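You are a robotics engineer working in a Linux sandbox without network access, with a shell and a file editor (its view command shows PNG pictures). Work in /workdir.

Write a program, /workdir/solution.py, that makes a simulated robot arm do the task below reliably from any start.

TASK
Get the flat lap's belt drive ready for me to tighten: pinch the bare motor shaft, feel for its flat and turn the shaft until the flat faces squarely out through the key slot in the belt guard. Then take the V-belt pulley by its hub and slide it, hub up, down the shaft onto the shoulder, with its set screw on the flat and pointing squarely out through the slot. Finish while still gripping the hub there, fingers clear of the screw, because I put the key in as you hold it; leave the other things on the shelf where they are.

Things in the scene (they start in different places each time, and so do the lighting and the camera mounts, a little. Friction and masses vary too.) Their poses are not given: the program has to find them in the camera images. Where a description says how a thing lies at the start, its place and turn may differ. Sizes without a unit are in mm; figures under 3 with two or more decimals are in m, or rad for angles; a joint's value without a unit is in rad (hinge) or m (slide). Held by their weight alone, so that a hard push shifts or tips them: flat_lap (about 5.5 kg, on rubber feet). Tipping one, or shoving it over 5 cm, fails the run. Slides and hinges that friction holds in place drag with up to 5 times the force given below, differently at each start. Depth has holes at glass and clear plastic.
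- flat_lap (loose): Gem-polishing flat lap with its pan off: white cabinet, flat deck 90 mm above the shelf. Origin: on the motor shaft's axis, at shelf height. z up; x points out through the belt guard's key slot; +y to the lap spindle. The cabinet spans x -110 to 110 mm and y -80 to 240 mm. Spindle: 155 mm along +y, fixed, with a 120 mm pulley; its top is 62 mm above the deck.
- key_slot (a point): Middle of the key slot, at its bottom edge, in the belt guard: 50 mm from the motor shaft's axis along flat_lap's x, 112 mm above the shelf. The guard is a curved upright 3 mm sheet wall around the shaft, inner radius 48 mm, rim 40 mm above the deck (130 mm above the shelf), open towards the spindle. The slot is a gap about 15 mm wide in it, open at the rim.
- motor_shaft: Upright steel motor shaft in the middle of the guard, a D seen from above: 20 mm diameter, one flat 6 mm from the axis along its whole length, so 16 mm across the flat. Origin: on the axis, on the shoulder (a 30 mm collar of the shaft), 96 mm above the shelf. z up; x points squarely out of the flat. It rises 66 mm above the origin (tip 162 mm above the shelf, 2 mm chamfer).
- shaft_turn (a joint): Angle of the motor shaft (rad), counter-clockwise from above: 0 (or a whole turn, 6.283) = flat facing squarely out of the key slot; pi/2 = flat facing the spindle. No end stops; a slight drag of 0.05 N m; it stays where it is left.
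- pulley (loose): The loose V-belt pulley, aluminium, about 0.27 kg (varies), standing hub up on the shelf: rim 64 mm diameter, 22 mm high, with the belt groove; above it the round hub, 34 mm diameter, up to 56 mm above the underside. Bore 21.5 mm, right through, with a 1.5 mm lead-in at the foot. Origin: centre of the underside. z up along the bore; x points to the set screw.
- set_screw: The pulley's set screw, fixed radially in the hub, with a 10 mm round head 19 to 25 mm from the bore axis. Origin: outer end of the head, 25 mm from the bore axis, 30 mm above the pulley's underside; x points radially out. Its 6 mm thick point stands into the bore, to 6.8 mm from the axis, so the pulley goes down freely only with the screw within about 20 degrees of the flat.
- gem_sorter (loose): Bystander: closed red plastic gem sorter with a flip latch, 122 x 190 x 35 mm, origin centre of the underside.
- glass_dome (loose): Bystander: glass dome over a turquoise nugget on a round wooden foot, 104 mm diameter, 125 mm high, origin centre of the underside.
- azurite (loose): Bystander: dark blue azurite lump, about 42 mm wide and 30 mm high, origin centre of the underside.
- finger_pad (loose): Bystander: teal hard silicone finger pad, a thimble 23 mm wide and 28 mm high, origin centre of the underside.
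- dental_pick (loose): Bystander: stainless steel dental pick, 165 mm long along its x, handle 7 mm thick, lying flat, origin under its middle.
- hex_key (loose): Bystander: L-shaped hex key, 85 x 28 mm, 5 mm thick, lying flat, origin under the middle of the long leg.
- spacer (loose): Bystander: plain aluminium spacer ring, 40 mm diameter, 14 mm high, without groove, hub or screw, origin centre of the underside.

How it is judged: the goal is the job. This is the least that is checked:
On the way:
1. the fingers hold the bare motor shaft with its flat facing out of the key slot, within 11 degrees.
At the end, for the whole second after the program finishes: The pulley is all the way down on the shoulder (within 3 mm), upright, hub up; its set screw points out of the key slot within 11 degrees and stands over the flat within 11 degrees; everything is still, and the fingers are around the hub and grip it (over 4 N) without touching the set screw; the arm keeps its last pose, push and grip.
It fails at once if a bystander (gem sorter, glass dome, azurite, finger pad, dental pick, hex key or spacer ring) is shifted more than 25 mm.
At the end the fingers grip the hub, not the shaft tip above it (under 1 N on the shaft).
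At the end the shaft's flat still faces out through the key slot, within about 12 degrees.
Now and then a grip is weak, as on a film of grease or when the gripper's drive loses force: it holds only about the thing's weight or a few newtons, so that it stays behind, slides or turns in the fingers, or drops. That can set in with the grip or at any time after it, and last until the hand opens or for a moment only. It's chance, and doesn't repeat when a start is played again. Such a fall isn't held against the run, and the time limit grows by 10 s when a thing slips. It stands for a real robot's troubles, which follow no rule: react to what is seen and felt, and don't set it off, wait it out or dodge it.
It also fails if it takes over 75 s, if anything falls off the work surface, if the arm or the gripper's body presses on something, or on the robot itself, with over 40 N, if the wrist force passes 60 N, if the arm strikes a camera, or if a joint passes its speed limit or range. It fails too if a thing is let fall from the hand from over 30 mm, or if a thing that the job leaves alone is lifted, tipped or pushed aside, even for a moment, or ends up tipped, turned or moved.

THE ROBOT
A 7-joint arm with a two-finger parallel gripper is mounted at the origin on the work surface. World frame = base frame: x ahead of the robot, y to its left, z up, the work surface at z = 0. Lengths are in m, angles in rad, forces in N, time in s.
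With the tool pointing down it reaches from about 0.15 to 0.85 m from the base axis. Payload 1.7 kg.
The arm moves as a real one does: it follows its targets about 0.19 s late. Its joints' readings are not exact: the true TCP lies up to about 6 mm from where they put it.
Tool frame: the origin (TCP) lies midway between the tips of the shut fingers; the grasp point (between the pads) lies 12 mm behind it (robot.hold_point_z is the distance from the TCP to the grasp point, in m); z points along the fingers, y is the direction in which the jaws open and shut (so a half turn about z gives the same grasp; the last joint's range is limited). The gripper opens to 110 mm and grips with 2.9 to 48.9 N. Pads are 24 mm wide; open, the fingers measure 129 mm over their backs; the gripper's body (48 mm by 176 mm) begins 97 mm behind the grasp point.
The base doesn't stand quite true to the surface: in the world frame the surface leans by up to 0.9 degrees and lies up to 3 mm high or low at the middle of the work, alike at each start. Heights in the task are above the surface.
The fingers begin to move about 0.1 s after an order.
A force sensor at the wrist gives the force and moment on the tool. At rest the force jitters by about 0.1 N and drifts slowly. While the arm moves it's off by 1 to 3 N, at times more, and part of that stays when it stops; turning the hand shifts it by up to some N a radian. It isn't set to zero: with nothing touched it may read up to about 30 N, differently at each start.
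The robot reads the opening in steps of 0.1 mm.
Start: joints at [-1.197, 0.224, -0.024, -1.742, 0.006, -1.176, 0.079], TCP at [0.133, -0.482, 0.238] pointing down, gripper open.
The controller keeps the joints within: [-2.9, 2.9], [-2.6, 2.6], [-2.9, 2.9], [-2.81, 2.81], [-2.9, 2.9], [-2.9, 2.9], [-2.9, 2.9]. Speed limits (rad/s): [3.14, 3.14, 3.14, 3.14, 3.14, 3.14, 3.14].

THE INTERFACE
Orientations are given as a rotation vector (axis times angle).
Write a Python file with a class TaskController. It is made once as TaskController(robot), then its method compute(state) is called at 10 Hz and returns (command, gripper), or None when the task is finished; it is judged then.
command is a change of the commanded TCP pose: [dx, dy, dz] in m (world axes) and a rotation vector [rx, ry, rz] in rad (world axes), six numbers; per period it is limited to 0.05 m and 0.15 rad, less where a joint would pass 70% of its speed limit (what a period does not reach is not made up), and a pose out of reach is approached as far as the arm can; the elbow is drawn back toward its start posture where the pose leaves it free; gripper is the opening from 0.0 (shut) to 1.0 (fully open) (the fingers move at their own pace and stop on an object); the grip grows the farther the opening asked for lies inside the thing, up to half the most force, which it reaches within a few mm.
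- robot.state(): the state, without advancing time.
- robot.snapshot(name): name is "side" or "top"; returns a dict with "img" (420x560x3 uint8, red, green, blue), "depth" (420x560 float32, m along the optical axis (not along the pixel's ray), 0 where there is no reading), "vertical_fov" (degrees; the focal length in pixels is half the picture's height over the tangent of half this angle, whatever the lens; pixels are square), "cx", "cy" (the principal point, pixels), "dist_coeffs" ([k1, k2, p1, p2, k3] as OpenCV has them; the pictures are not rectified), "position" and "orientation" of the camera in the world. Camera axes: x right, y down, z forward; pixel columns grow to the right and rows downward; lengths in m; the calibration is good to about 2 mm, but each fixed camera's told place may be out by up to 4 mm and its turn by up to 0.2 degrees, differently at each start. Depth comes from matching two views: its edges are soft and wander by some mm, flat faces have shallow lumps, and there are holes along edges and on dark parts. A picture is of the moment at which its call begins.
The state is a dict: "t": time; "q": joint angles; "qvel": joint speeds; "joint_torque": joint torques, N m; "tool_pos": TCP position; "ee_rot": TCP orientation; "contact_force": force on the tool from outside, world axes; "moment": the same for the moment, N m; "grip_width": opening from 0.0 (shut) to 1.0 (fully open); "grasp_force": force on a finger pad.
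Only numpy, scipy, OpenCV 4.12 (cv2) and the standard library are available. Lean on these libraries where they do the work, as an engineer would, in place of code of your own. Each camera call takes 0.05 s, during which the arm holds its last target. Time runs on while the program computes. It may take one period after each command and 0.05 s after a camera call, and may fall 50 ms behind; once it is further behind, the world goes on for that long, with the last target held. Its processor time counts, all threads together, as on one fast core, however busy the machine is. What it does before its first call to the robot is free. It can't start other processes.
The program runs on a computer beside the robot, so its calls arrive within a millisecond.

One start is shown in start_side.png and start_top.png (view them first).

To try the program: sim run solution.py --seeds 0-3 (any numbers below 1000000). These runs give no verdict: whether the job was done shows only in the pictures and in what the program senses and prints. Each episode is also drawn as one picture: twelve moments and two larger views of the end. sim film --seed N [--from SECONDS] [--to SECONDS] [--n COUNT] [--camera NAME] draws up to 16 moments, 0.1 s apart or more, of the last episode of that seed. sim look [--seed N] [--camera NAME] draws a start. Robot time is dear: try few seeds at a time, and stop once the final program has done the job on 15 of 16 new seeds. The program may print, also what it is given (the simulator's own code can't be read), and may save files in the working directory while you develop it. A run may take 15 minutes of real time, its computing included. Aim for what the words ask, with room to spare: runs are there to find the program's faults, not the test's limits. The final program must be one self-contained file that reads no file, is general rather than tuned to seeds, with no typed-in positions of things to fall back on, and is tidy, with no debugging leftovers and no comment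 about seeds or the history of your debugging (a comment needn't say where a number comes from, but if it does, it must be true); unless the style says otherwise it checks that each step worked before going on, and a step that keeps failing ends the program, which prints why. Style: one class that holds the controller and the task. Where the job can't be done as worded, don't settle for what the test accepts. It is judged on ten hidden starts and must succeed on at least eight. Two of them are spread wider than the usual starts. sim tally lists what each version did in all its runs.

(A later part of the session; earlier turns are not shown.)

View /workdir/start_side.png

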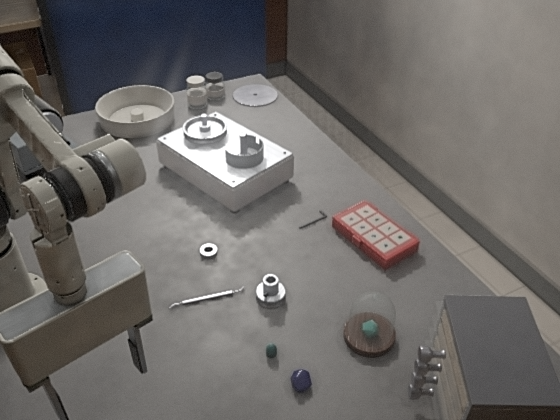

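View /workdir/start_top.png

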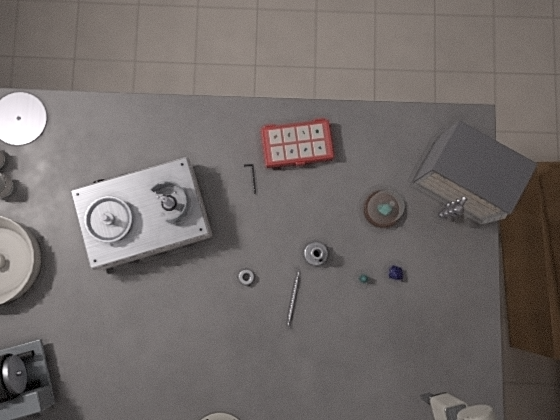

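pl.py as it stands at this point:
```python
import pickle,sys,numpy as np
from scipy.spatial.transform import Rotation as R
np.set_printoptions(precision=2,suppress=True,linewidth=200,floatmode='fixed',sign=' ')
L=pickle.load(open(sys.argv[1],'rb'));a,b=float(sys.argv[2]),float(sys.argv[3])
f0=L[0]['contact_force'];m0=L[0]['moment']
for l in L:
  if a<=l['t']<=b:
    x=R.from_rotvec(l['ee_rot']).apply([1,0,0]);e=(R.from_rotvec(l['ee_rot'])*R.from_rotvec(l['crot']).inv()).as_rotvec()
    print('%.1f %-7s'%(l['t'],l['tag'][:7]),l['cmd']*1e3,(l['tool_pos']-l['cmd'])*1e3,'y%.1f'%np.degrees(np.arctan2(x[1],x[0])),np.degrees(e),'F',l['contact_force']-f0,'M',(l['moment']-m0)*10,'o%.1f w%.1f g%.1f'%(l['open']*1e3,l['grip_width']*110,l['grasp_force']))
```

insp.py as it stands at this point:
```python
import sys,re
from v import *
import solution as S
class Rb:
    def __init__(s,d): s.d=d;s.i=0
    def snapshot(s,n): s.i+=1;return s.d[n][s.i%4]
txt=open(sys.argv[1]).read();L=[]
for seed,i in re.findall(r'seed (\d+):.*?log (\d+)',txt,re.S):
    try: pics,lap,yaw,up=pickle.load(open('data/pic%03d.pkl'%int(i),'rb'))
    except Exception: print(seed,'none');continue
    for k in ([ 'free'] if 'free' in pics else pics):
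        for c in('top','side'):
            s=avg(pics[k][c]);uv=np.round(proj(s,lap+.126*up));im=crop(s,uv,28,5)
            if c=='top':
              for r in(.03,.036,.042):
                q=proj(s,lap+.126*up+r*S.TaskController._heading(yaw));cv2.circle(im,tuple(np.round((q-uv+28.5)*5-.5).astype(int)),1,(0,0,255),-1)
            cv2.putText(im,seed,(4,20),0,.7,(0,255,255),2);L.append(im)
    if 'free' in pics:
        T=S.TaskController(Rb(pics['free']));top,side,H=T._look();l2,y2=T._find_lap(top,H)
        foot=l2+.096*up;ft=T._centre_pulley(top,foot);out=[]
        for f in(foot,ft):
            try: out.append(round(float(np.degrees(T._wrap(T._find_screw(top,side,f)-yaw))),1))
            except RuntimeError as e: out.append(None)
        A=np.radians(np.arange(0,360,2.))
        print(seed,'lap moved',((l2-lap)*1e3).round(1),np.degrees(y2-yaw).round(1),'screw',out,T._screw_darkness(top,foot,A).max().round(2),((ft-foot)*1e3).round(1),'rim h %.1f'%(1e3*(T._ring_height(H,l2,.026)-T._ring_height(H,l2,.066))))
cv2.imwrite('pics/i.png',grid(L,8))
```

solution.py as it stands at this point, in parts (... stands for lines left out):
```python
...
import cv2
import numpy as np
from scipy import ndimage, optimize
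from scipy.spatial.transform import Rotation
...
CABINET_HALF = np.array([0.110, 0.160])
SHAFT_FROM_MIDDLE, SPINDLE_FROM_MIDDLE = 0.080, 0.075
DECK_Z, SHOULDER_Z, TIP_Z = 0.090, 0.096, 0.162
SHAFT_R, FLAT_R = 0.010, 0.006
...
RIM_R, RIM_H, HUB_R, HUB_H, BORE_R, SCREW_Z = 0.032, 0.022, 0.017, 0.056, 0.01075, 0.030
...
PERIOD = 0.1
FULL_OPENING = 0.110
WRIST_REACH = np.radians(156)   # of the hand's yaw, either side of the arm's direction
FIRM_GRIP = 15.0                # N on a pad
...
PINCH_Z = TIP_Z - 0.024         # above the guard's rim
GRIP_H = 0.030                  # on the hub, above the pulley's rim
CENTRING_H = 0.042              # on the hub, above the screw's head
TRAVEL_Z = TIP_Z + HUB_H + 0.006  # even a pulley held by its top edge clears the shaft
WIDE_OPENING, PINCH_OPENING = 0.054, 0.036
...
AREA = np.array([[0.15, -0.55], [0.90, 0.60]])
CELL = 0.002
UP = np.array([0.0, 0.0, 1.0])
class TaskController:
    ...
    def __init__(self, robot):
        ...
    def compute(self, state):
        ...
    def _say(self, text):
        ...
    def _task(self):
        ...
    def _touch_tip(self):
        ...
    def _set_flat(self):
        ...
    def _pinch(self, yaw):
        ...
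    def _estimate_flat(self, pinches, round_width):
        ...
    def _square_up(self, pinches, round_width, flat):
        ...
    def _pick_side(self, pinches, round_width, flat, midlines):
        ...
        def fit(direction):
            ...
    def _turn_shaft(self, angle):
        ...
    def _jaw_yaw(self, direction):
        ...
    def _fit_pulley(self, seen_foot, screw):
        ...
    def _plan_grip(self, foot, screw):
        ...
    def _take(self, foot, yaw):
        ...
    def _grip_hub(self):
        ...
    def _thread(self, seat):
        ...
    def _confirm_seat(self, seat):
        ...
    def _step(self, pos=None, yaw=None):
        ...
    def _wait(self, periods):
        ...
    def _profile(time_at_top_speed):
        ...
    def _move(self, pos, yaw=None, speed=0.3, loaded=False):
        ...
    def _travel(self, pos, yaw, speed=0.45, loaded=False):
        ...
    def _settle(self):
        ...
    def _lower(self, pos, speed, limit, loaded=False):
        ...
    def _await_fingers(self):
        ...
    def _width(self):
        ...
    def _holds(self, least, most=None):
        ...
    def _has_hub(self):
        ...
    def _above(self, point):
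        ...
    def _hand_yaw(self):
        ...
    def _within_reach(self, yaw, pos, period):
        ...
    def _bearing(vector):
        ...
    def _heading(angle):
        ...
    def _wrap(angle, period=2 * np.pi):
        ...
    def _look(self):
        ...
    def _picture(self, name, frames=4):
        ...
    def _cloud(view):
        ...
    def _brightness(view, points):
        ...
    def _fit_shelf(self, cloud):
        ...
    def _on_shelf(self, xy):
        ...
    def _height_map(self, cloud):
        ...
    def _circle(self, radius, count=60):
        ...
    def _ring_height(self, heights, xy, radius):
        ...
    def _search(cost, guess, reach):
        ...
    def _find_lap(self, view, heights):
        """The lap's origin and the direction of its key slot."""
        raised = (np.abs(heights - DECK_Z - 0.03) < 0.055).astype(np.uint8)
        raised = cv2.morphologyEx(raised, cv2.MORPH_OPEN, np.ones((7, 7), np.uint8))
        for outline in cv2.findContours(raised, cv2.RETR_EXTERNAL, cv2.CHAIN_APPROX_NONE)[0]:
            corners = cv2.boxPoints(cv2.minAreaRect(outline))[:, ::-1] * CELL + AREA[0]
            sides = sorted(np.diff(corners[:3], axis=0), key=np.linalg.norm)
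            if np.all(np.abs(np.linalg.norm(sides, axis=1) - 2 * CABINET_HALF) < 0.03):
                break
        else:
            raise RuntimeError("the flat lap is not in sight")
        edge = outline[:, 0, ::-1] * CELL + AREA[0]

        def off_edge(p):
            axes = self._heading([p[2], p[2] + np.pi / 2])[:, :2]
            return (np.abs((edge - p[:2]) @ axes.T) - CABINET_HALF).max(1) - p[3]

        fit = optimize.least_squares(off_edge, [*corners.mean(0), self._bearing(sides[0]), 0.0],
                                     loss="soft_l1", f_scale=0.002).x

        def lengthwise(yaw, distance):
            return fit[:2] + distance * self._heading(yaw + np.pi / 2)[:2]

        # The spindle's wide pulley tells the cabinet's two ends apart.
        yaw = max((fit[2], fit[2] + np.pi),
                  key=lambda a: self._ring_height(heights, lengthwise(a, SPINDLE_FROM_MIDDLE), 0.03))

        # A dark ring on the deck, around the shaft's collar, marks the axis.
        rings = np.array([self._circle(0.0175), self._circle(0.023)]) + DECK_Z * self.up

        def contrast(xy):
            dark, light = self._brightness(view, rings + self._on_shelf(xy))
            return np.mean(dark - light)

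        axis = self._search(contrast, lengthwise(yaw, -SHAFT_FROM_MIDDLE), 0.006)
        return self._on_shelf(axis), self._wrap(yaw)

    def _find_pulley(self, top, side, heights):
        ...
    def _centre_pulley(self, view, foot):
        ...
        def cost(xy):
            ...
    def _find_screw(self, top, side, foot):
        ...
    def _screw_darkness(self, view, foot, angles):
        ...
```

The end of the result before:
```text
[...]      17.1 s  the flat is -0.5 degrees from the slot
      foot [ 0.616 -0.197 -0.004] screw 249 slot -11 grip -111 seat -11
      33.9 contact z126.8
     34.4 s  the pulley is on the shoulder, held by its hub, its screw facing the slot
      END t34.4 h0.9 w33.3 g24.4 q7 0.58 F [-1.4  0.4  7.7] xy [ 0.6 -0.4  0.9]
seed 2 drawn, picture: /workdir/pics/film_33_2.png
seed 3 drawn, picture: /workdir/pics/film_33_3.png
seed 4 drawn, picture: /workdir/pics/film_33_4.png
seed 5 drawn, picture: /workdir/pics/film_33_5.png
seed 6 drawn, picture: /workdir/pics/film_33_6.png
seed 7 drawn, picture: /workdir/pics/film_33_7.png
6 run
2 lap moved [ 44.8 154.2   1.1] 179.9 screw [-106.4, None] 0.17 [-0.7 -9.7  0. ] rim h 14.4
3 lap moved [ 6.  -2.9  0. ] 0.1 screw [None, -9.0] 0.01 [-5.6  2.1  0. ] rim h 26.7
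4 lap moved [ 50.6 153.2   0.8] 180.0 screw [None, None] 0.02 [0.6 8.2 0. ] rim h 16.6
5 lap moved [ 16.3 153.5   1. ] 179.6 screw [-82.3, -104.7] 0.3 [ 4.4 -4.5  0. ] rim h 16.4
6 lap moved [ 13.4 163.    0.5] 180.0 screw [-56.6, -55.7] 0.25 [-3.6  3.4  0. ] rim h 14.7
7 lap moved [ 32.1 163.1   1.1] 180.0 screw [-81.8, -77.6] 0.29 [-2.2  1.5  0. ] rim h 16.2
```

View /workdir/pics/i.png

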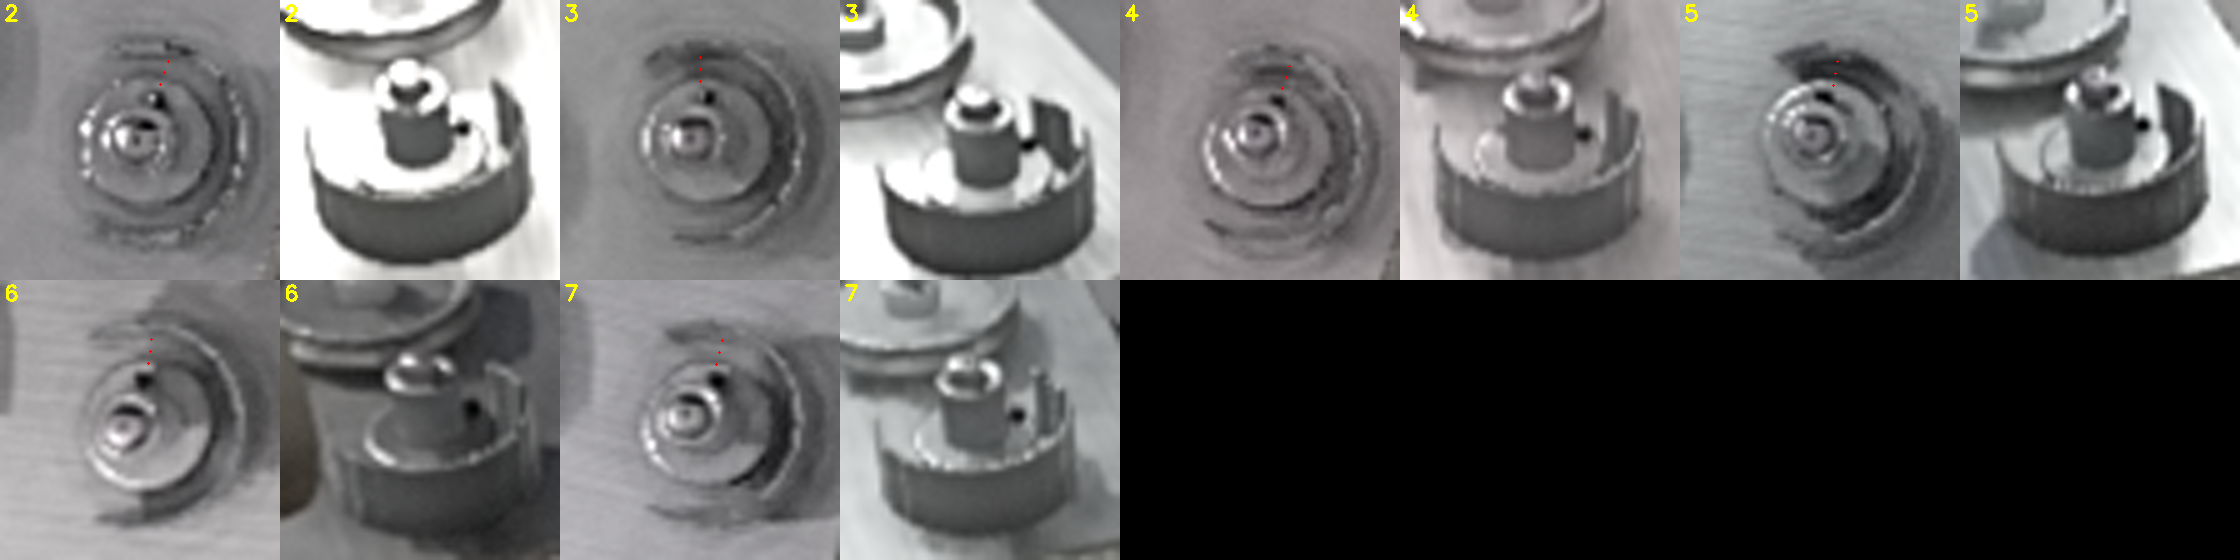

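```bash
cd /workdir; sed -i 's/SPINDLE_FROM_MIDDLE), 0.03))/SPINDLE_FROM_MIDDLE), 0.042))/' solution.py
python3 - <<'E'
s=open('insp.py').read()
s=s.replace("foot=l2+.096*up;","foot=lap+.096*up;").replace("print(seed,'lap moved',((l2-lap)*1e3).round(1),","print(seed,'lap turned',").replace("H,l2,","H,lap,")
open('insp.py','w').write(s)
E
python3 insp.py o1.txt; python3 pl.py data/run11447670.pkl 21 37 | awk 'NR%2' | cut -c1-190;  python3 pl.py data/run5299122.pkl 26 35 | cut -c1-190
```

```text
2 lap turned -0.1 screw [-7.9, -5.6] 0.35 [ 0.  -0.9  0. ] rim h 26.5
3 lap turned 0.1 screw [-10.6, -9.0] 0.31 [ 0.4 -0.8  0. ] rim h 29.4
4 lap turned 0.0 screw [-0.6, -0.8] 0.24 [-0.3  0.2  0. ] rim h 27.1
5 lap turned -0.4 screw [6.2, 4.7] 0.31 [1.9 1.1 0. ] rim h 27.8
6 lap turned 0.0 screw [-2.5, -1.8] 0.49 [-1.3 -0.1  0. ] rim h 28.5
7 lap turned -0.0 screw [-10.1, -9.8] 0.55 [-0.5 -0.1  0. ] rim h 29.3
21.1         [ 620.32 -289.15   98.70] [ 0.46 -1.02 64.46] y41.7 [-0.03 -0.06  0.03] F [-3.30 -0.90 -1.05] M [ 0.02  0.41 -0.76] o54.0 w54.0 g0.0
21.3         [ 620.27 -289.03   69.87] [ 0.35 -0.49 47.56] y41.7 [ 0.05 -0.02  0.06] F [-1.67  0.75 -1.01] M [-0.10  0.27 -0.79] o54.0 w54.0 g0.0
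21.5         [ 620.26 -289.00   64.11] [-0.32  0.19 16.62] y41.7 [ 0.13  0.06  0.03] F [-2.31  0.58 -0.08] M [-0.09  0.44 -0.71] o54.0 w54.0 g0.0
21.7         [ 620.26 -289.00   64.11] [-0.22 -0.42  2.28] y41.7 [ 0.02  0.03  0.01] F [-2.72 -0.50  0.02] M [-0.06  0.25 -0.77] o54.0 w54.0 g0.0
21.9         [ 620.25 -288.96   55.44] [ 0.34 -0.64  9.77] y41.7 [-0.03 -0.08  0.01] F [-2.39 -0.89  0.17] M [ 0.01  0.30 -0.65] o54.0 w54.0 g0.0
22.1         [ 620.24 -288.92   46.78] [ 0.35 -0.54 12.51] y41.7 [-0.01 -0.08  0.01] F [-2.02 -0.14 -0.53] M [-0.06  0.42 -0.77] o54.0 w54.0 g0.0
22.3         [ 620.22 -288.88   38.11] [ 0.05 -0.36 12.16] y41.7 [ 0.02 -0.02  0.00] F [-3.21 -0.33  0.39] M [-0.05  0.37 -0.81] o54.0 w54.0 g0.0
22.5         [ 620.22 -288.88   38.11] [ 0.01 -0.30  3.61] y41.7 [ 0.03 -0.02  0.00] F [-3.01 -0.57  0.66] M [-0.05  0.37 -0.73] o54.0 w54.0 g0.0
22.7         [ 620.22 -288.88   38.11] [-0.09 -0.24  0.40] y41.7 [ 0.03 -0.01  0.00] F [-2.41 -0.69  0.24] M [ 0.03  0.24 -0.77] o44.0 w54.0 g0.0
22.9         [ 620.22 -288.88   38.11] [-0.21 -0.20  0.23] y41.7 [ 0.03 -0.01  0.00] F [-2.58 -0.62 -0.24] M [ 0.03  0.36 -0.75] o36.0 w46.3 g0.0
23.1         [ 620.22 -288.88   38.11] [-0.33 -0.28  0.02] y41.7 [ 0.02 -0.01  0.01] F [-1.97 -0.94 -0.00] M [-0.83 -0.43 -0.72] o0.0 w36.7 g0.3
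23.3         [ 620.22 -288.88   38.11] [-0.27 -0.34  0.03] y41.6 [ 0.02 -0.02 -0.01] F [-3.20 -0.68  0.48] M [ 0.09  2.19 -0.83] o0.0 w33.1 g24.5
23.5         [ 620.22 -288.88   38.11] [-0.07 -0.31  0.03] y41.6 [ 0.02 -0.03 -0.00] F [-2.91 -0.76 -0.46] M [-0.16  1.52 -0.80] o54.0 w33.1 g24.4
23.7         [ 620.22 -288.88   38.11] [ 0.34 -0.18  0.29] y41.7 [ 0.02 -0.07  1.89] F [-2.48 -0.73 -0.15] M [ 0.04  0.36 -0.75] o54.0 w52.5 g0.0
23.9         [ 620.22 -288.88   38.11] [ 0.15 -0.21  0.25] y40.6 [ 0.05 -0.10 10.21] F [-2.12  0.10  0.21] M [-0.04  0.38 -0.65] o54.0 w54.0 g0.0
24.1         [ 620.22 -288.88   38.11] [ 0.07 -0.31  0.23] y33.9 [ 0.06 -0.14 18.53] F [-1.69  0.42 -0.62] M [ 0.01  0.29 -0.69] o54.0 w54.0 g0.0
24.3         [ 620.22 -288.88   38.11] [ 0.03 -0.34  0.18] y21.1 [ 0.05 -0.13 20.68] F [-1.81  0.93 -0.22] M [-0.01  0.39 -0.61] o54.0 w54.0 g0.0
24.5         [ 620.22 -288.88   38.11] [ 0.06 -0.25  0.14] y6.4 [ 0.04 -0.13 20.96] F [-2.93  0.06  0.52] M [ 0.07  0.27 -0.51] o54.0 w54.0 g0.0
24.7         [ 620.22 -288.88   38.11] [ 0.09 -0.22  0.14] y-8.6 [ 0.03 -0.13 20.99] F [-0.48 -0.61  0.35] M [ 0.11  0.24 -0.31] o54.0 w54.0 g0.0
24.9         [ 620.22 -288.88   38.11] [ 0.11 -0.21  0.15] y-23.6 [ 0.01 -0.12 19.12] F [-0.73  0.38  0.45] M [ 0.12  0.23 -0.24] o54.0 w54.0 g0.0
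25.1         [ 620.22 -288.88   38.11] [ 0.12 -0.26  0.15] y-37.5 [-0.02 -0.07 10.81] F [-0.43  0.77  0.14] M [ 0.13  0.06 -0.20] o54.0 w54.0 g0.0
25.3         [ 620.22 -288.88   38.11] [ 0.18 -0.21  0.14] y-45.9 [-0.05 -0.03  2.47] F [ 0.01  0.34 -0.34] M [ 0.13  0.08 -0.14] o54.0 w54.0 g0.0
25.5         [ 620.22 -288.87   34.11] [ 0.41 -0.02  3.71] y-48.0 [-0.04  0.05  0.31] F [-0.35  0.59  0.22] M [ 0.12  0.07 -0.10] o54.0 w54.0 g0.0
25.7         [ 620.20 -288.83   26.11] [ 0.39 -0.27 10.34] y-48.3 [-0.04 -0.03  0.04] F [-0.14 -0.19  0.22] M [-0.02  0.16 -0.07] o54.0 w54.0 g0.0
25.9         [ 620.20 -288.83   26.11] [ 0.43 -0.50  4.57] y-48.4 [-0.06 -0.11 -0.01] F [-0.66 -0.14 -0.02] M [ 0.12  0.09 -0.06] o54.0 w54.0 g0.0
26.1         [ 620.20 -288.83   26.11] [-0.07 -0.33  0.40] y-48.4 [-0.02 -0.00 -0.01] F [-0.70  0.67 -0.42] M [-0.01  0.08 -0.12] o54.0 w54.0 g0.0
26.3         [ 620.20 -288.83   26.11] [-0.27 -0.22 -0.67] y-48.4 [-0.00  0.06 -0.00] F [-0.55  0.60 -0.02] M [ 0.09  0.10 -0.06] o44.0 w54.0 g0.0
26.5         [ 620.20 -288.83   26.11] [-0.01 -0.31  0.01] y-48.4 [-0.03 -0.00 -0.00] F [-0.45  0.60 -0.01] M [ 0.13  0.00 -0.02] o36.0 w46.3 g0.0
26.7         [ 620.20 -288.83   26.11] [ 0.27 -0.05  0.17] y-48.3 [-0.01 -0.04  0.01] F [-0.04  0.58 -0.38] M [ 0.70 -0.68 -0.16] o0.0 w36.7 g0.3
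26.9         [ 620.20 -288.83   26.11] [ 0.16 -0.07  0.16] y-48.3 [-0.01 -0.03  0.01] F [-0.11  0.79 -0.63] M [ 1.32 -1.15 -0.07] o0.0 w33.3 g24.4
27.1         [ 620.23 -288.91   44.80] [ -0.04  -0.12 -18.48] y-48.3 [-0.02 -0.01  0.00] F [-0.34  0.21 -3.02] M [ 0.43 -0.40 -0.02] o0.0 w33.3 g24.4
27.3         [ 620.30 -289.11   88.42] [ -2.06   0.59 -52.94] y-48.4 [ 0.08  0.23 -0.02] F [-1.81  1.39 -4.94] M [ 0.31  0.59 -0.08] o0.0 w33.3 g24.4
27.5         [ 620.38 -289.33  138.27] [ -0.55   0.15 -67.47] y-48.4 [ 0.01  0.07 -0.00] F [ 0.79  0.28 -5.04] M [ 0.14  0.01 -0.01] o0.0 w33.3 g24.4
27.7         [ 620.46 -289.55  188.12] [  0.04  -0.12 -68.79] y-48.4 [-0.03 -0.04 -0.00] F [-0.68 -0.99 -2.79] M [ 0.15  0.06 -0.01] o0.0 w33.3 g24.4
27.9         [ 620.51 -289.69  219.28] [  0.14  -0.26 -50.26] y-48.4 [-0.05 -0.06 -0.00] F [-0.65  0.90 -3.62] M [ 0.27  0.16 -0.01] o0.0 w33.3 g24.4
28.1         [ 619.27 -286.09  225.53] [  1.66  -4.23 -16.78] y-48.4 [-0.11 -0.17 -1.95] F [-0.06  0.47 -3.13] M [ 0.09  0.21 -0.03] o0.0 w33.3 g24.4
28.3         [ 613.03 -267.97  225.62] [  7.29 -20.83  -1.58] y-47.3 [ -0.10  -0.09 -10.62] F [-1.18 -0.47 -3.24] M [-0.22 -0.00 -0.06] o0.0 w33.3 g24.4
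28.5         [ 603.05 -238.98  225.77] [ 12.42 -36.92  -0.35] y-40.4 [ -0.05   0.12 -19.28] F [-0.65  0.88 -4.07] M [-0.37 -0.06 -0.19] o0.0 w33.3 g24.4
28.7         [ 593.07 -209.99  225.91] [ 13.50 -41.23  -0.06] y-27.2 [ -0.01   0.14 -21.56] F [-1.16 -0.83 -4.78] M [ 0.13  0.08 -0.20] o0.0 w33.3 g24.4
28.9         [ 583.08 -181.01  226.05] [ 13.53 -41.97   0.26] y-11.9 [ -0.00   0.12 -21.87] F [-2.15  1.56 -3.70] M [ 0.11  0.14 -0.38] o0.0 w33.3 g24.4
29.1         [ 573.10 -152.02  226.20] [ 13.61 -41.99   0.36] y3.6 [  0.00   0.12 -21.89] F [-1.38 -1.04 -3.61] M [ 0.14  0.23 -0.47] o0.0 w33.3 g24.4
29.3         [ 563.12 -123.03  226.34] [ 13.67 -41.99   0.42] y19.1 [  0.00   0.11 -21.89] F [-1.49 -0.24 -1.65] M [-0.01  0.34 -0.64] o0.0 w33.3 g24.4
29.5         [553.14 -94.04 226.49] [ 13.74 -41.98   0.47] y34.7 [  0.00   0.11 -21.89] F [-2.97  0.52 -3.84] M [ 0.01  0.29 -0.79] o0.0 w33.3 g24.4
29.7         [543.15 -65.05 226.63] [ 13.81 -41.98   0.52] y50.2 [  0.00   0.11 -21.89] F [-2.20 -0.89 -4.74] M [ 0.06  0.44 -0.89] o0.0 w33.3 g24.4
29.9         [533.17 -36.06 226.77] [ 13.88 -42.04   0.56] y65.7 [ -0.01   0.12 -21.89] F [-1.21 -1.85 -2.71] M [ 0.01  0.36 -0.91] o0.0 w33.3 g24.4
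30.1         [523.19  -7.07 226.92] [ 14.01 -42.55   0.65] y81.3 [ -0.10   0.10 -21.85] F [-1.97 -1.29 -3.61] M [-0.21  0.44 -0.99] o0.0 w33.3 g24.4
30.3         [ 513.20   21.92  227.06] [ 14.12 -42.55   0.67] y96.9 [ -0.11   0.10 -21.85] F [-3.90 -1.48 -2.31] M [-0.07  0.43 -0.89] o0.0 w33.3 g24.4
30.5         [ 503.22   50.91  227.21] [ 14.22 -42.54   0.69] y112.4 [ -0.11   0.10 -21.85] F [-1.13 -4.52 -3.68] M [-0.12  0.33 -0.88] o0.0 w33.3 g24.4
30.7         [ 493.24   79.89  227.35] [ 14.32 -42.53   0.70] y127.9 [ -0.12   0.10 -21.85] F [-0.70 -3.63 -2.18] M [-0.18  0.21 -0.85] o0.0 w33.3 g24.4
30.9         [ 484.50  105.26  227.48] [ 13.18 -38.90   0.73] y143.5 [ -0.12   0.09 -19.90] F [ 0.25 -1.58 -2.38] M [-0.27  0.34 -0.72] o0.0 w33.3 g24.4
31.1         [ 480.76  116.13  227.53] [  7.54 -22.28   0.84] y158.0 [ -0.11   0.05 -11.24] F [ 0.11 -2.85 -2.64] M [ 0.29  0.34 -0.64] o0.0 w33.3 g24.4
31.3         [ 480.75  116.15  222.13] [ 1.79 -4.50  6.27] y166.8 [-0.06  0.00 -2.40] F [-0.94 -1.36 -3.11] M [ 0.58  0.45 -0.60] o0.0 w33.3 g24.4
31.5         [ 480.75  116.15  222.13] [ 0.24 -1.19  2.27] y168.9 [-0.05 -0.04 -0.28] F [-0.36 -2.46 -3.57] M [-0.31  0.50 -0.57] o0.0 w33.3 g24.4
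31.7         [ 480.75  116.15  222.03] [-0.81 -1.00 -0.00] y169.2 [-0.05  0.12 -0.04] F [-0.38 -2.42 -3.05] M [-0.22  0.30 -0.55] o0.0 w33.3 g24.4
31.9         [ 480.74  116.18  217.04] [-0.12 -0.49  5.17] y169.2 [-0.01  0.05 -0.00] F [-0.59 -2.59 -3.14] M [-0.05  0.28 -0.47] o0.0 w33.3 g24.4
32.1         [ 480.74  116.20  212.04] [ 0.46 -0.22  7.32] y169.2 [ 0.03 -0.01  0.00] F [-0.33 -2.52 -3.07] M [-0.23  0.21 -0.56] o0.0 w33.3 g24.4
32.3         [ 480.73  116.22  207.05] [ 0.61 -0.14  7.54] y169.2 [ 0.03 -0.02 -0.00] F [ 0.06 -2.49 -2.87] M [-0.17  0.27 -0.50] o0.0 w33.3 g24.4
32.5         [ 480.72  116.24  202.05] [ 0.23 -0.27  7.26] y169.2 [ 0.02  0.02  0.00] F [-0.86 -2.58 -2.86] M [-0.19  0.19 -0.52] o0.0 w33.3 g24.4
32.7         [ 480.71  116.27  197.06] [ 0.13 -0.30  7.21] y169.2 [ 0.02  0.03  0.00] F [-0.15 -2.68 -2.75] M [-0.18  0.12 -0.54] o0.0 w33.3 g24.4
32.9         [ 480.70  116.29  192.06] [ 0.09 -0.32  7.19] y169.2 [ 0.01  0.04  0.00] F [-0.99 -2.73 -3.35] M [-0.17  0.26 -0.48] o0.0 w33.3 g24.4
33.1         [ 480.70  116.31  187.07] [ 0.08 -0.32  7.18] y169.2 [ 0.01  0.04  0.00] F [-0.38 -2.45 -2.91] M [-0.20  0.22 -0.56] o0.0 w33.3 g24.4
33.3         [ 480.69  116.33  182.07] [ 0.08 -0.32  7.17] y169.2 [ 0.01  0.04  0.00] F [-0.28 -2.50 -3.03] M [-0.24  0.23 -0.49] o0.0 w33.3 g24.4
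33.5         [ 480.68  116.35  177.07] [ 0.06 -0.16  7.18] y169.2 [ 0.02  0.04  0.01] F [-0.60 -2.59 -2.56] M [ 0.82  0.44 -0.49] o0.0 w33.3 g24.4
33.7         [ 480.67  116.38  172.08] [ 0.07 -0.17  7.18] y169.2 [ 0.02  0.04  0.01] F [ 0.03 -1.73 -3.37] M [ 1.31  0.63 -0.56] o0.0 w33.3 g24.4
33.9         [ 480.66  116.40  167.08] [ 0.07 -0.19  7.18] y169.2 [ 0.02  0.04  0.01] F [-0.81 -1.15 -2.96] M [ 1.56  0.66 -0.51] o0.0 w33.3 g24.4
34.1         [ 480.66  116.42  162.09] [ 0.07 -0.20  7.18] y169.2 [ 0.02  0.04  0.00] F [-0.33 -2.03 -2.73] M [ 1.94  0.59 -0.64] o0.0 w33.3 g24.4
34.3         [ 480.65  116.44  157.09] [ 0.07 -0.22  7.18] y169.2 [ 0.02  0.04  0.00] F [-0.21 -1.65 -2.95] M [ 2.30  0.68 -0.58] o0.0 w33.3 g24.4
34.5         [ 480.64  116.46  152.10] [ 0.07 -0.23  7.18] y169.2 [ 0.02  0.04  0.00] F [-0.74 -1.18 -2.60] M [ 2.52  0.78 -0.50] o0.0 w33.3 g24.4
34.7         [ 480.63  116.49  147.10] [ 0.07 -0.23  7.18] y169.2 [ 0.02  0.04  0.00] F [-0.31 -1.02 -2.55] M [ 2.87  0.73 -0.61] o0.0 w33.3 g24.4
34.9         [ 480.62  116.51  142.11] [ 0.07 -0.24  7.18] y169.2 [ 0.02  0.04  0.00] F [-0.68 -1.26 -2.62] M [ 3.08  0.92 -0.60] o0.0 w33.3 g24.4
35.1         [ 480.62  116.53  137.11] [ 0.08 -0.25  7.18] y169.2 [ 0.02  0.04  0.00] F [-1.31 -0.87 -2.81] M [ 3.26  0.80 -0.51] o0.0 w33.3 g24.4
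35.3         [ 480.61  116.55  132.12] [ 0.07 -0.26  7.18] y169.2 [ 0.02  0.04  0.00] F [-0.72 -0.80 -3.02] M [ 3.56  1.03 -0.40] o0.0 w33.3 g24.4
35.5         [ 480.60  116.57  127.12] [ 0.07 -0.27  7.18] y169.2 [ 0.02  0.04  0.00] F [-0.61 -0.85 -2.62] M [ 3.57  1.01 -0.58] o0.0 w33.3 g24.4
35.7         [ 480.59  116.60  122.13] [ 0.08 -0.28  7.18] y169.2 [ 0.02  0.04  0.00] F [ 0.21 -1.19 -2.37] M [ 3.83  0.98 -0.65] o0.0 w33.3 g24.4
35.9         [ 481.19  116.10  124.89] [ 0.00 -0.00  0.70] y169.2 [ 0.00 -0.04 -0.00] F [-3.89 -0.81 17.41] M [ 6.22  8.37 -0.33] o0.0 w33.3 g24.4
36.1         [ 481.19  116.10  124.89] [ 0.14 -0.02  0.66] y169.2 [ 0.03 -0.08  0.00] F [-6.29 -0.83 17.82] M [ 5.04 13.51 -0.45] o0.0 w33.3 g24.4
36.3         [ 481.19  116.10  124.89] [-0.03  0.02  0.84] y169.2 [ 0.06 -0.06  0.01] F [-2.66 -0.36  6.46] M [ 5.85  5.93 -0.48] o0.0 w33.3 g24.4
36.5         [ 481.19  116.10  124.89] [-0.04  0.03  0.85] y169.2 [ 0.05 -0.04  0.02] F [-2.78 -0.64  5.97] M [ 6.11  5.55 -0.50] o0.0 w33.3 g24.4
36.7         [ 481.19  116.10  124.89] [-0.05  0.03  0.85] y169.2 [ 0.05 -0.04  0.02] F [-2.87 -0.35  6.08] M [ 6.16  5.51 -0.50] o0.0 w33.3 g24.4
36.9         [ 481.19  116.10  124.89] [-0.04  0.03  0.85] y169.2 [ 0.05 -0.04  0.02] F [-2.83 -0.24  6.01] M [ 6.19  5.54 -0.55] o0.0 w33.3 g24.4
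26.0         [ 480.53 -116.79   26.31] [-0.22 -0.34 -0.30] y-40.4 [-0.03  0.04 -0.00] F [-1.50 -1.13  0.06] M [-1.00  0.14  3.99] o40.0 w54.0 g0.0
26.1         [ 480.53 -116.79   26.31] [-0.07 -0.33 -0.05] y-40.4 [-0.03  0.01 -0.00] F [-1.41 -1.20  0.29] M [-1.00  0.13  3.94] o36.0 w46.3 g0.0
26.2         [ 480.53 -116.79   26.31] [ 0.00 -0.32  0.11] y-40.4 [-0.03 -0.01 -0.00] F [-1.28 -1.05  0.11] M [-0.92  0.12  3.95] o32.0 w40.9 g0.0
26.3         [ 480.53 -116.79   26.31] [ 0.03 -0.31  0.19] y-40.4 [-0.03 -0.02 -0.00] F [-1.38 -1.13  0.06] M [-0.99  0.14  3.97] o0.0 w36.7 g0.0
26.4         [ 480.53 -116.79   26.31] [ 0.04 -0.31  0.21] y-40.4 [-0.03 -0.02 -0.00] F [-1.41 -1.31  0.01] M [-0.90 -0.17  4.12] o0.0 w33.3 g24.4
26.5         [ 480.53 -116.79   26.31] [ 0.04 -0.30  0.21] y-40.4 [-0.03 -0.03 -0.00] F [-1.11 -1.19 -0.04] M [-0.82 -0.06  4.09] o0.0 w33.3 g24.4
26.6         [ 480.54 -116.84   32.36] [ 0.02 -0.26 -5.83] y-40.4 [-0.03 -0.02 -0.00] F [-1.37 -1.34 -0.11] M [-0.78 -0.07  4.03] o0.0 w33.3 g24.4
26.7         [ 480.56 -116.93   44.46] [ -0.05  -0.13 -17.87] y-40.4 [-0.02 -0.02 -0.01] F [-1.46 -1.08 -2.47] M [-0.84  0.20  4.07] o0.0 w33.3 g24.4
26.8         [ 480.59 -117.07   62.61] [ -0.59   0.13 -33.80] y-40.4 [-0.02  0.04 -0.00] F [-1.99 -1.73 -3.63] M [-0.93 -0.10  4.01] o0.0 w33.3 g24.4
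26.9         [ 480.63 -117.25   86.80] [ -2.07   0.46 -50.69] y-40.4 [ 0.02  0.21 -0.02] F [-0.99 -0.76 -3.47] M [-0.97  0.39  3.98] o0.0 w33.3 g24.4
27.0         [ 480.67 -117.43  111.00] [ -1.33   0.32 -60.91] y-40.4 [ 0.02  0.14 -0.02] F [-0.89 -0.75 -3.59] M [-1.02  0.06  3.83] o0.0 w33.3 g24.5
27.1         [ 480.72 -117.61  135.19] [ -0.71   0.42 -65.70] y-40.4 [ 0.05  0.09 -0.01] F [-0.80 -1.73 -2.85] M [-1.11  0.14  3.90] o0.0 w33.3 g24.4
27.2         [ 480.76 -117.79  159.39] [ -0.12   0.82 -67.13] y-40.4 [ 0.07  0.02  0.03] F [-1.97 -0.29 -1.26] M [-0.97  0.08  3.92] o0.0 w33.3 g24.4
27.3         [ 480.80 -117.98  183.58] [  0.13   0.71 -67.39] y-40.4 [ 0.06 -0.03  0.03] F [-1.52  0.02 -3.19] M [-0.94  0.16  3.95] o0.0 w33.3 g24.4
27.4         [ 480.83 -118.11  201.73] [  0.02   0.19 -61.35] y-40.4 [ 0.04 -0.04 -0.02] F [-0.87 -1.60 -4.32] M [-1.15  0.25  3.97] o0.0 w33.3 g24.4
27.5         [ 480.85 -118.20  213.82] [ -0.11  -0.30 -49.31] y-40.4 [-0.00 -0.06 -0.05] F [-0.12 -0.94 -2.17] M [-1.09  0.31  3.82] o0.0 w33.3 g24.4
27.6         [ 480.86 -118.25  219.87] [  0.24  -0.16 -33.65] y-40.4 [-0.01 -0.13 -0.01] F [-2.16 -2.02 -1.69] M [-1.02  0.18  3.96] o0.0 w33.3 g24.4
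27.7         [ 484.14 -110.32  219.94] [ -2.98  -8.15 -17.04] y-40.4 [-0.03 -0.17 -1.12] F [-1.48 -1.77 -0.55] M [-1.03  0.23  3.86] o0.0 w33.3 g24.4
27.8         [490.70 -94.47 220.08] [ -9.58 -23.98  -6.45] y-40.4 [-0.04 -0.15 -3.32] F [-2.13 -1.88 -2.08] M [-1.38  0.41  3.95] o0.0 w33.3 g24.4
27.9         [500.54 -70.69 220.29] [-18.20 -44.74  -2.11] y-39.9 [-0.06 -0.06 -6.21] F [-1.07 -0.87 -2.17] M [-2.22  0.62  4.06] o0.0 w33.3 g24.4
28.0         [513.66 -38.99 220.56] [-27.51 -66.78  -1.15] y-38.5 [-0.07  0.05 -9.29] F [-1.08 -2.35 -1.32] M [-2.33  0.78  4.22] o0.0 w33.3 g24.4
28.1         [526.77  -7.29 220.84] [-32.89 -80.50  -0.37] y-36.0 [ -0.06   0.03 -11.23] F [-2.76 -2.44 -1.72] M [-2.26  0.56  4.61] o0.0 w33.3 g24.4
28.2         [ 539.89   24.42  221.12] [-34.86 -86.39  -0.20] y-32.4 [ -0.05   0.03 -12.04] F [-0.84 -0.37 -1.65] M [-1.83  0.32  5.03] o0.0 w33.3 g24.4
28.3         [ 553.00   56.12  221.40] [-35.36 -87.80  -0.25] y-28.1 [ -0.02   0.03 -12.27] F [-1.43 -1.33 -2.16] M [-1.55  0.25  5.78] o0.0 w33.3 g24.4
28.4         [ 562.84   79.90  221.60] [-32.30 -80.21  -0.19] y-23.7 [ -0.02   0.03 -11.20] F [ 0.89 -1.82 -3.25] M [-1.56  0.15  6.34] o0.0 w33.3 g24.4
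28.5         [ 569.40   95.75  221.74] [-25.93 -64.52  -0.07] y-19.3 [-0.01  0.02 -9.02] F [-2.36 -1.59 -2.95] M [-1.18 -0.14  7.14] o0.0 w33.3 g24.4
28.6         [ 572.68  103.67  221.81] [-17.75 -43.64  -0.01] y-15.4 [ 0.04 -0.01 -6.17] F [-2.52 -1.23 -3.36] M [-0.72 -0.42  7.70] o0.0 w33.3 g24.4
28.7         [ 572.68  103.67  221.81] [ -9.15 -22.02  -0.04] y-12.3 [ 0.05 -0.02 -3.15] F [-3.80 -2.56 -3.35] M [-0.63 -0.41  8.06] o0.0 w33.3 g24.4
28.8         [ 572.68  103.67  221.81] [-3.62 -8.64 -0.09] y-10.4 [ 0.03 -0.02 -1.26] F [-3.87 -1.33 -2.42] M [-0.92 -0.61  8.43] o0.0 w33.3 g24.4
28.9         [ 572.68  103.67  221.81] [-1.20 -2.93 -0.07] y-9.6 [ 0.00 -0.01 -0.42] F [-2.32 -2.62 -2.96] M [-1.25 -0.23  8.75] o0.0 w33.3 g24.4
29.0         [ 572.68  103.67  221.81] [-0.59 -1.53  0.11] y-9.3 [-0.03 -0.01 -0.15] F [-2.19 -2.67 -2.90] M [-1.78 -0.14  8.53] o0.0 w33.3 g24.4
29.1         [ 572.68  103.67  221.81] [-0.28 -0.57  0.32] y-9.2 [-0.02 -0.04 -0.00] F [-1.88 -2.65 -3.10] M [-1.63 -0.22  8.57] o0.0 w33.3 g24.5
29.2         [ 572.68  103.67  222.26] [-0.03 -0.63 -0.00] y-9.2 [-0.05 -0.06  0.03] F [-1.94 -3.03 -2.59] M [-1.82 -0.03  8.51] o0.0 w33.3 g24.4
29.3         [ 572.68  103.69  219.80] [ 0.05 -0.80  2.43] y-9.2 [-0.06 -0.06  0.01] F [-2.16 -2.87 -2.57] M [-1.86 -0.18  8.55] o0.0 w33.3 g24.4
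29.4         [ 572.67  103.71  217.35] [ 0.05 -0.65  4.94] y-9.2 [-0.04 -0.05  0.01] F [-1.83 -2.91 -2.50] M [-1.82 -0.09  8.54] o0.0 w33.3 g24.5
29.5         [ 572.67  103.73  214.89] [ 0.05 -0.55  6.85] y-9.2 [-0.04 -0.02  0.00] F [-2.23 -2.56 -2.65] M [-1.91  0.18  8.58] o0.0 w33.3 g24.4
29.6         [ 572.66  103.74  212.44] [ 0.85 -0.28  7.75] y-9.2 [-0.00 -0.13  0.00] F [-1.65 -2.91 -1.90] M [-1.69 -0.23  8.50] o0.0 w33.3 g24.4
29.7         [ 572.66  103.76  209.99] [ 0.45 -0.31  7.46] y-9.2 [-0.01 -0.07  0.00] F [-2.26 -2.31 -2.77] M [-1.77  0.00  8.52] o0.0 w33.3 g24.5
29.8         [ 572.65  103.78  207.53] [ 0.20 -0.35  7.18] y-9.2 [-0.01 -0.04  0.00] F [-2.82 -2.49 -2.90] M [-1.80  0.00  8.56] o0.0 w33.3 g24.4
29.9         [ 572.65  103.80  205.08] [ 0.15 -0.35  7.12] y-9.2 [-0.01 -0.04  0.00] F [-2.29 -2.90 -2.05] M [-1.79 -0.07  8.56] o0.0 w33.3 g24.4
30.0         [ 572.65  103.82  202.62] [ 0.12 -0.35  7.10] y-9.2 [-0.01 -0.04  0.00] F [-1.50 -2.45 -1.97] M [-1.60 -0.04  8.62] o0.0 w33.3 g24.4
30.1         [ 572.64  103.84  200.17] [ 0.10 -0.35  7.08] y-9.2 [-0.01 -0.04  0.00] F [-1.87 -2.04 -1.78] M [-1.72 -0.12  8.48] o0.0 w33.3 g24.4
30.2         [ 572.64  103.86  197.71] [ 0.09 -0.36  7.07] y-9.2 [-0.01 -0.04  0.00] F [-2.18 -2.43 -2.22] M [-1.79 -0.22  8.50] o0.0 w33.3 g24.4
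30.3         [ 572.63  103.87  195.26] [ 0.08 -0.36  7.07] y-9.2 [-0.01 -0.04 -0.00] F [-1.80 -2.77 -2.15] M [-1.76 -0.07  8.51] o0.0 w33.3 g24.5
30.4         [ 572.63  103.89  192.81] [ 0.08 -0.35  7.06] y-9.2 [-0.01 -0.04  0.00] F [-2.47 -2.10 -2.74] M [-1.65 -0.16  8.52] o0.0 w33.3 g24.4
30.5         [ 572.62  103.91  190.35] [ 0.08 -0.36  7.06] y-9.2 [-0.01 -0.04 -0.00] F [-2.06 -2.66 -2.30] M [-1.72 -0.18  8.45] o0.0 w33.3 g24.4
30.6         [ 572.62  103.93  187.90] [ 0.08 -0.36  7.06] y-9.2 [-0.01 -0.04 -0.00] F [-1.85 -2.25 -1.58] M [-1.64 -0.12  8.62] o0.0 w33.3 g24.4
30.7         [ 572.62  103.95  185.44] [ 0.08 -0.36  7.06] y-9.2 [-0.01 -0.04 -0.00] F [-1.65 -2.19 -2.27] M [-1.70 -0.16  8.60] o0.0 w33.3 g24.4
30.8         [ 572.61  103.97  182.99] [ 0.08 -0.36  7.06] y-9.2 [-0.01 -0.04 -0.00] F [-1.96 -2.51 -1.69] M [-1.73 -0.18  8.55] o0.0 w33.3 g24.4
30.9         [ 572.61  103.98  180.53] [ 0.08 -0.36  7.06] y-9.2 [-0.01 -0.04 -0.00] F [-2.02 -2.63 -2.46] M [-1.69 -0.25  8.42] o0.0 w33.3 g24.4
31.0         [ 572.60  104.00  178.08] [ 0.07 -0.35  7.05] y-9.2 [-0.01 -0.04 -0.00] F [-2.27 -2.59 -2.11] M [-1.71 -0.18  8.53] o0.0 w33.3 g24.5
31.1         [ 572.60  104.02  175.63] [ 0.07 -0.36  7.05] y-9.2 [-0.01 -0.04 -0.00] F [-2.22 -2.57 -2.53] M [-1.78 -0.14  8.55] o0.0 w33.3 g24.5
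31.2         [ 572.59  104.04  173.17] [ 0.07 -0.36  7.06] y-9.2 [-0.01 -0.04 -0.00] F [-1.94 -3.15 -2.64] M [-1.75 -0.01  8.58] o0.0 w33.3 g24.4
31.3         [ 572.59  104.06  170.72] [ 0.08 -0.35  7.06] y-9.2 [-0.01 -0.04 -0.00] F [-1.43 -3.19 -2.10] M [-1.70 -0.06  8.53] o0.0 w33.3 g24.4
31.4         [ 572.59  104.08  168.26] [ 0.07 -0.36  7.05] y-9.2 [-0.01 -0.04 -0.00] F [-1.65 -2.61 -2.76] M [-1.71 -0.08  8.48] o0.0 w33.3 g24.4
31.5         [ 572.58  104.10  165.81] [ 0.08 -0.36  7.05] y-9.2 [-0.01 -0.04 -0.00] F [-1.77 -2.70 -2.70] M [-1.78 -0.21  8.46] o0.0 w33.3 g24.4
31.6         [ 572.58  104.11  163.35] [ 0.07 -0.36  7.06] y-9.2 [-0.01 -0.04 -0.00] F [-2.48 -2.86 -2.57] M [-1.76 -0.10  8.63] o0.0 w33.3 g24.5
31.7         [ 572.57  104.13  160.90] [ 0.07 -0.36  7.05] y-9.2 [-0.01 -0.04 -0.00] F [-1.89 -2.95 -3.01] M [-1.79 -0.16  8.53] o0.0 w33.3 g24.4
31.8         [ 572.57  104.15  158.45] [ 0.07 -0.36  7.05] y-9.2 [-0.01 -0.04 -0.00] F [-2.13 -2.62 -2.60] M [-1.81  0.01  8.69] o0.0 w33.3 g24.4
31.9         [ 572.56  104.17  155.99] [ 0.07 -0.36  7.05] y-9.2 [-0.01 -0.04 -0.00] F [-1.66 -2.69 -2.49] M [-1.73 -0.14  8.47] o0.0 w33.3 g24.4
32.0         [ 572.56  104.19  153.54] [ 0.07 -0.36  7.05] y-9.2 [-0.01 -0.04 -0.00] F [-1.42 -2.79 -2.31] M [-1.79 -0.07  8.50] o0.0 w33.3 g24.4
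32.1         [ 572.56  104.21  151.08] [ 0.08 -0.36  7.05] y-9.2 [-0.01 -0.04 -0.00] F [-2.41 -3.06 -2.79] M [-1.84 -0.15  8.41] o0.0 w33.3 g24.4
32.2         [ 572.55  104.22  148.63] [ 0.07 -0.36  7.06] y-9.2 [-0.01 -0.04 -0.00] F [-1.80 -2.62 -2.71] M [-1.75 -0.18  8.51] o0.0 w33.3 g24.4
32.3         [ 572.55  104.24  146.17] [ 0.07 -0.36  7.06] y-9.2 [-0.01 -0.04 -0.00] F [-1.53 -2.25 -2.33] M [-1.80 -0.09  8.58] o0.0 w33.3 g24.4
32.4         [ 572.54  104.26  143.72] [ 0.07 -0.36  7.05] y-9.2 [-0.01 -0.04 -0.00] F [-2.06 -2.73 -2.78] M [-1.86 -0.16  8.64] o0.0 w33.3 g24.4
32.5         [ 572.54  104.28  141.27] [ 0.07 -0.36  7.05] y-9.2 [-0.01 -0.04 -0.00] F [-1.65 -2.75 -2.35] M [-1.70 -0.04  8.61] o0.0 w33.3 g24.4
32.6         [ 572.53  104.30  138.81] [ 0.07 -0.36  7.05] y-9.2 [-0.01 -0.04 -0.00] F [-1.89 -2.57 -2.23] M [-1.77 -0.07  8.53] o0.0 w33.3 g24.4
32.7         [ 572.53  104.32  136.36] [ 0.07 -0.36  7.05] y-9.2 [-0.01 -0.04 -0.00] F [-2.23 -2.76 -2.52] M [-1.79 -0.18  8.52] o0.0 w33.3 g24.4
32.8         [ 572.53  104.34  133.90] [ 0.08 -0.36  7.05] y-9.2 [-0.01 -0.04 -0.00] F [-1.16 -2.67 -3.19] M [-1.81 -0.17  8.57] o0.0 w33.3 g24.4
32.9         [ 572.52  104.35  131.45] [ 0.07 -0.36  7.05] y-9.2 [-0.01 -0.04 -0.00] F [-1.98 -3.05 -2.80] M [-1.81 -0.20  8.52] o0.0 w33.3 g24.5
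33.0         [ 572.52  104.37  128.99] [ 0.08 -0.36  7.05] y-9.2 [-0.01 -0.04 -0.00] F [-2.09 -2.35 -2.57] M [-1.72 -0.08  8.53] o0.0 w33.3 g24.4
33.1         [ 572.51  104.39  126.54] [ 0.07 -0.36  7.06] y-9.2 [-0.01 -0.04 -0.00] F [-1.71 -3.04 -2.79] M [-1.74 -0.26  8.55] o0.0 w33.3 g24.4
33.2         [ 572.51  104.41  124.09] [ 0.08 -0.36  7.05] y-9.2 [-0.01 -0.04 -0.00] F [-1.64 -3.18 -2.53] M [-1.82 -0.24  8.51] o0.0 w33.3 g24.4
33.3         [ 572.50  104.43  121.63] [ 0.08 -0.36  7.05] y-9.2 [-0.01 -0.04 -0.00] F [-1.48 -2.72 -2.26] M [-1.71 -0.30  8.51] o0.0 w33.3 g24.4
33.4         [ 572.50  104.45  119.18] [ 0.07 -0.36  7.05] y-9.2 [-0.01 -0.04 -0.00] F [-2.23 -3.38 -2.34] M [-1.74 -0.11  8.50] o0.0 w33.3 g24.5
33.5         [ 572.50  104.46  116.72] [ 0.13 -0.41  7.15] y-9.2 [-0.01 -0.05  0.00] F [-2.45 -3.58  2.97] M [-3.26  0.44  8.53] o0.0 w33.3 g24.5
33.6         [ 572.49  104.48  114.27] [ 0.80 -0.54  8.20] y-9.2 [-0.01 -0.14 -0.02] F [-2.19 -3.35  3.84] M [-3.15  1.17  8.57] o0.0 w33.3 g24.4
33.7         [ 572.49  104.50  111.81] [ 1.02 -0.62  8.21] y-9.2 [-0.00 -0.19 -0.02] F [-1.53 -3.47  3.73] M [-3.10 -0.08  8.58] o0.0 w33.3 g24.5
33.8         [ 572.49  104.50  111.81] [ 0.77 -0.57  5.37] y-9.2 [-0.01 -0.15 -0.01] F [-2.39 -4.68  3.85] M [-2.92 -0.46  8.50] o0.0 w33.3 g24.4
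33.9         [ 573.17  104.00  114.86] [ 0.00 -0.01  0.70] y-9.2 [-0.02 -0.13  0.00] F [-4.31 -2.96 19.29] M [-1.03  5.63  8.57] o0.0 w33.3 g33.5
34.0         [ 573.17  104.00  114.86] [ 0.41  0.02  0.71] y-9.2 [-0.02 -0.21  0.01] F [-4.96 -3.12 18.71] M [-1.27  6.95  8.45] o0.0 w33.3 g33.5
34.1         [ 573.17  104.00  114.86] [ 0.48  0.02  0.74] y-9.2 [-0.01 -0.21  0.03] F [-4.58 -2.59 15.69] M [-1.17  5.90  8.53] o0.0 w33.3 g32.8
34.2         [ 573.17  104.00  114.86] [ 0.45  0.04  0.80] y-9.1 [-0.00 -0.19  0.04] F [-3.10 -2.76 11.10] M [-1.30  2.84  8.33] o0.0 w33.3 g31.2
34.3         [ 573.17  104.00  114.86] [ 0.44  0.04  0.83] y-9.1 [ 0.00 -0.18  0.04] F [-2.62 -2.84  9.17] M [-1.03  1.72  8.42] o0.0 w33.3 g30.5
34.4         [ 573.17  104.00  114.86] [ 0.43  0.04  0.84] y-9.1 [ 0.01 -0.18  0.04] F [-2.44 -2.46  8.59] M [-0.77  1.23  8.52] o0.0 w33.3 g30.2
34.5         [ 573.17  104.00  114.86] [ 0.43  0.03  0.84] y-9.2 [ 0.02 -0.18  0.03] F [-2.41 -2.32  8.22] M [-0.28  1.03  8.43] o0.0 w33.3 g30.0
34.6         [ 573.17  104.00  114.86] [ 0.42  0.02  0.84] y-9.2 [ 0.03 -0.18  0.02] F [-2.19 -2.29  7.89] M [-0.32  0.96  8.44] o0.0 w33.3 g29.9
34.7         [ 573.17  104.00  114.86] [ 0.43  0.02  0.84] y-9.2 [ 0.02 -0.18  0.03] F [-2.53 -2.22  8.49] M [-0.15  1.47  8.53] o46.0 w33.3 g30.0
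34.8         [ 573.17  104.00  114.86] [ 0.43  0.02  0.84] y-9.2 [ 0.02 -0.18  0.03] F [-2.19 -2.33  8.34] M [-0.28  1.18  8.53] o46.0 w33.3 g30.0
34.9         [ 573.17  104.00  114.86] [ 0.34 -0.71  0.87] y-9.2 [-0.02 -0.16 -0.02] F [-2.29 -4.24  7.74] M [-5.06  1.03  8.52] o46.0 w42.2 g3.8
35.0         [ 572.51  104.41  123.81] [ 1.00 -1.39 -8.10] y-9.2 [-0.03 -0.15 -0.04] F [-2.42 -4.47  8.11] M [-5.04  1.19  8.54] o46.0 w45.5 g4.1
```

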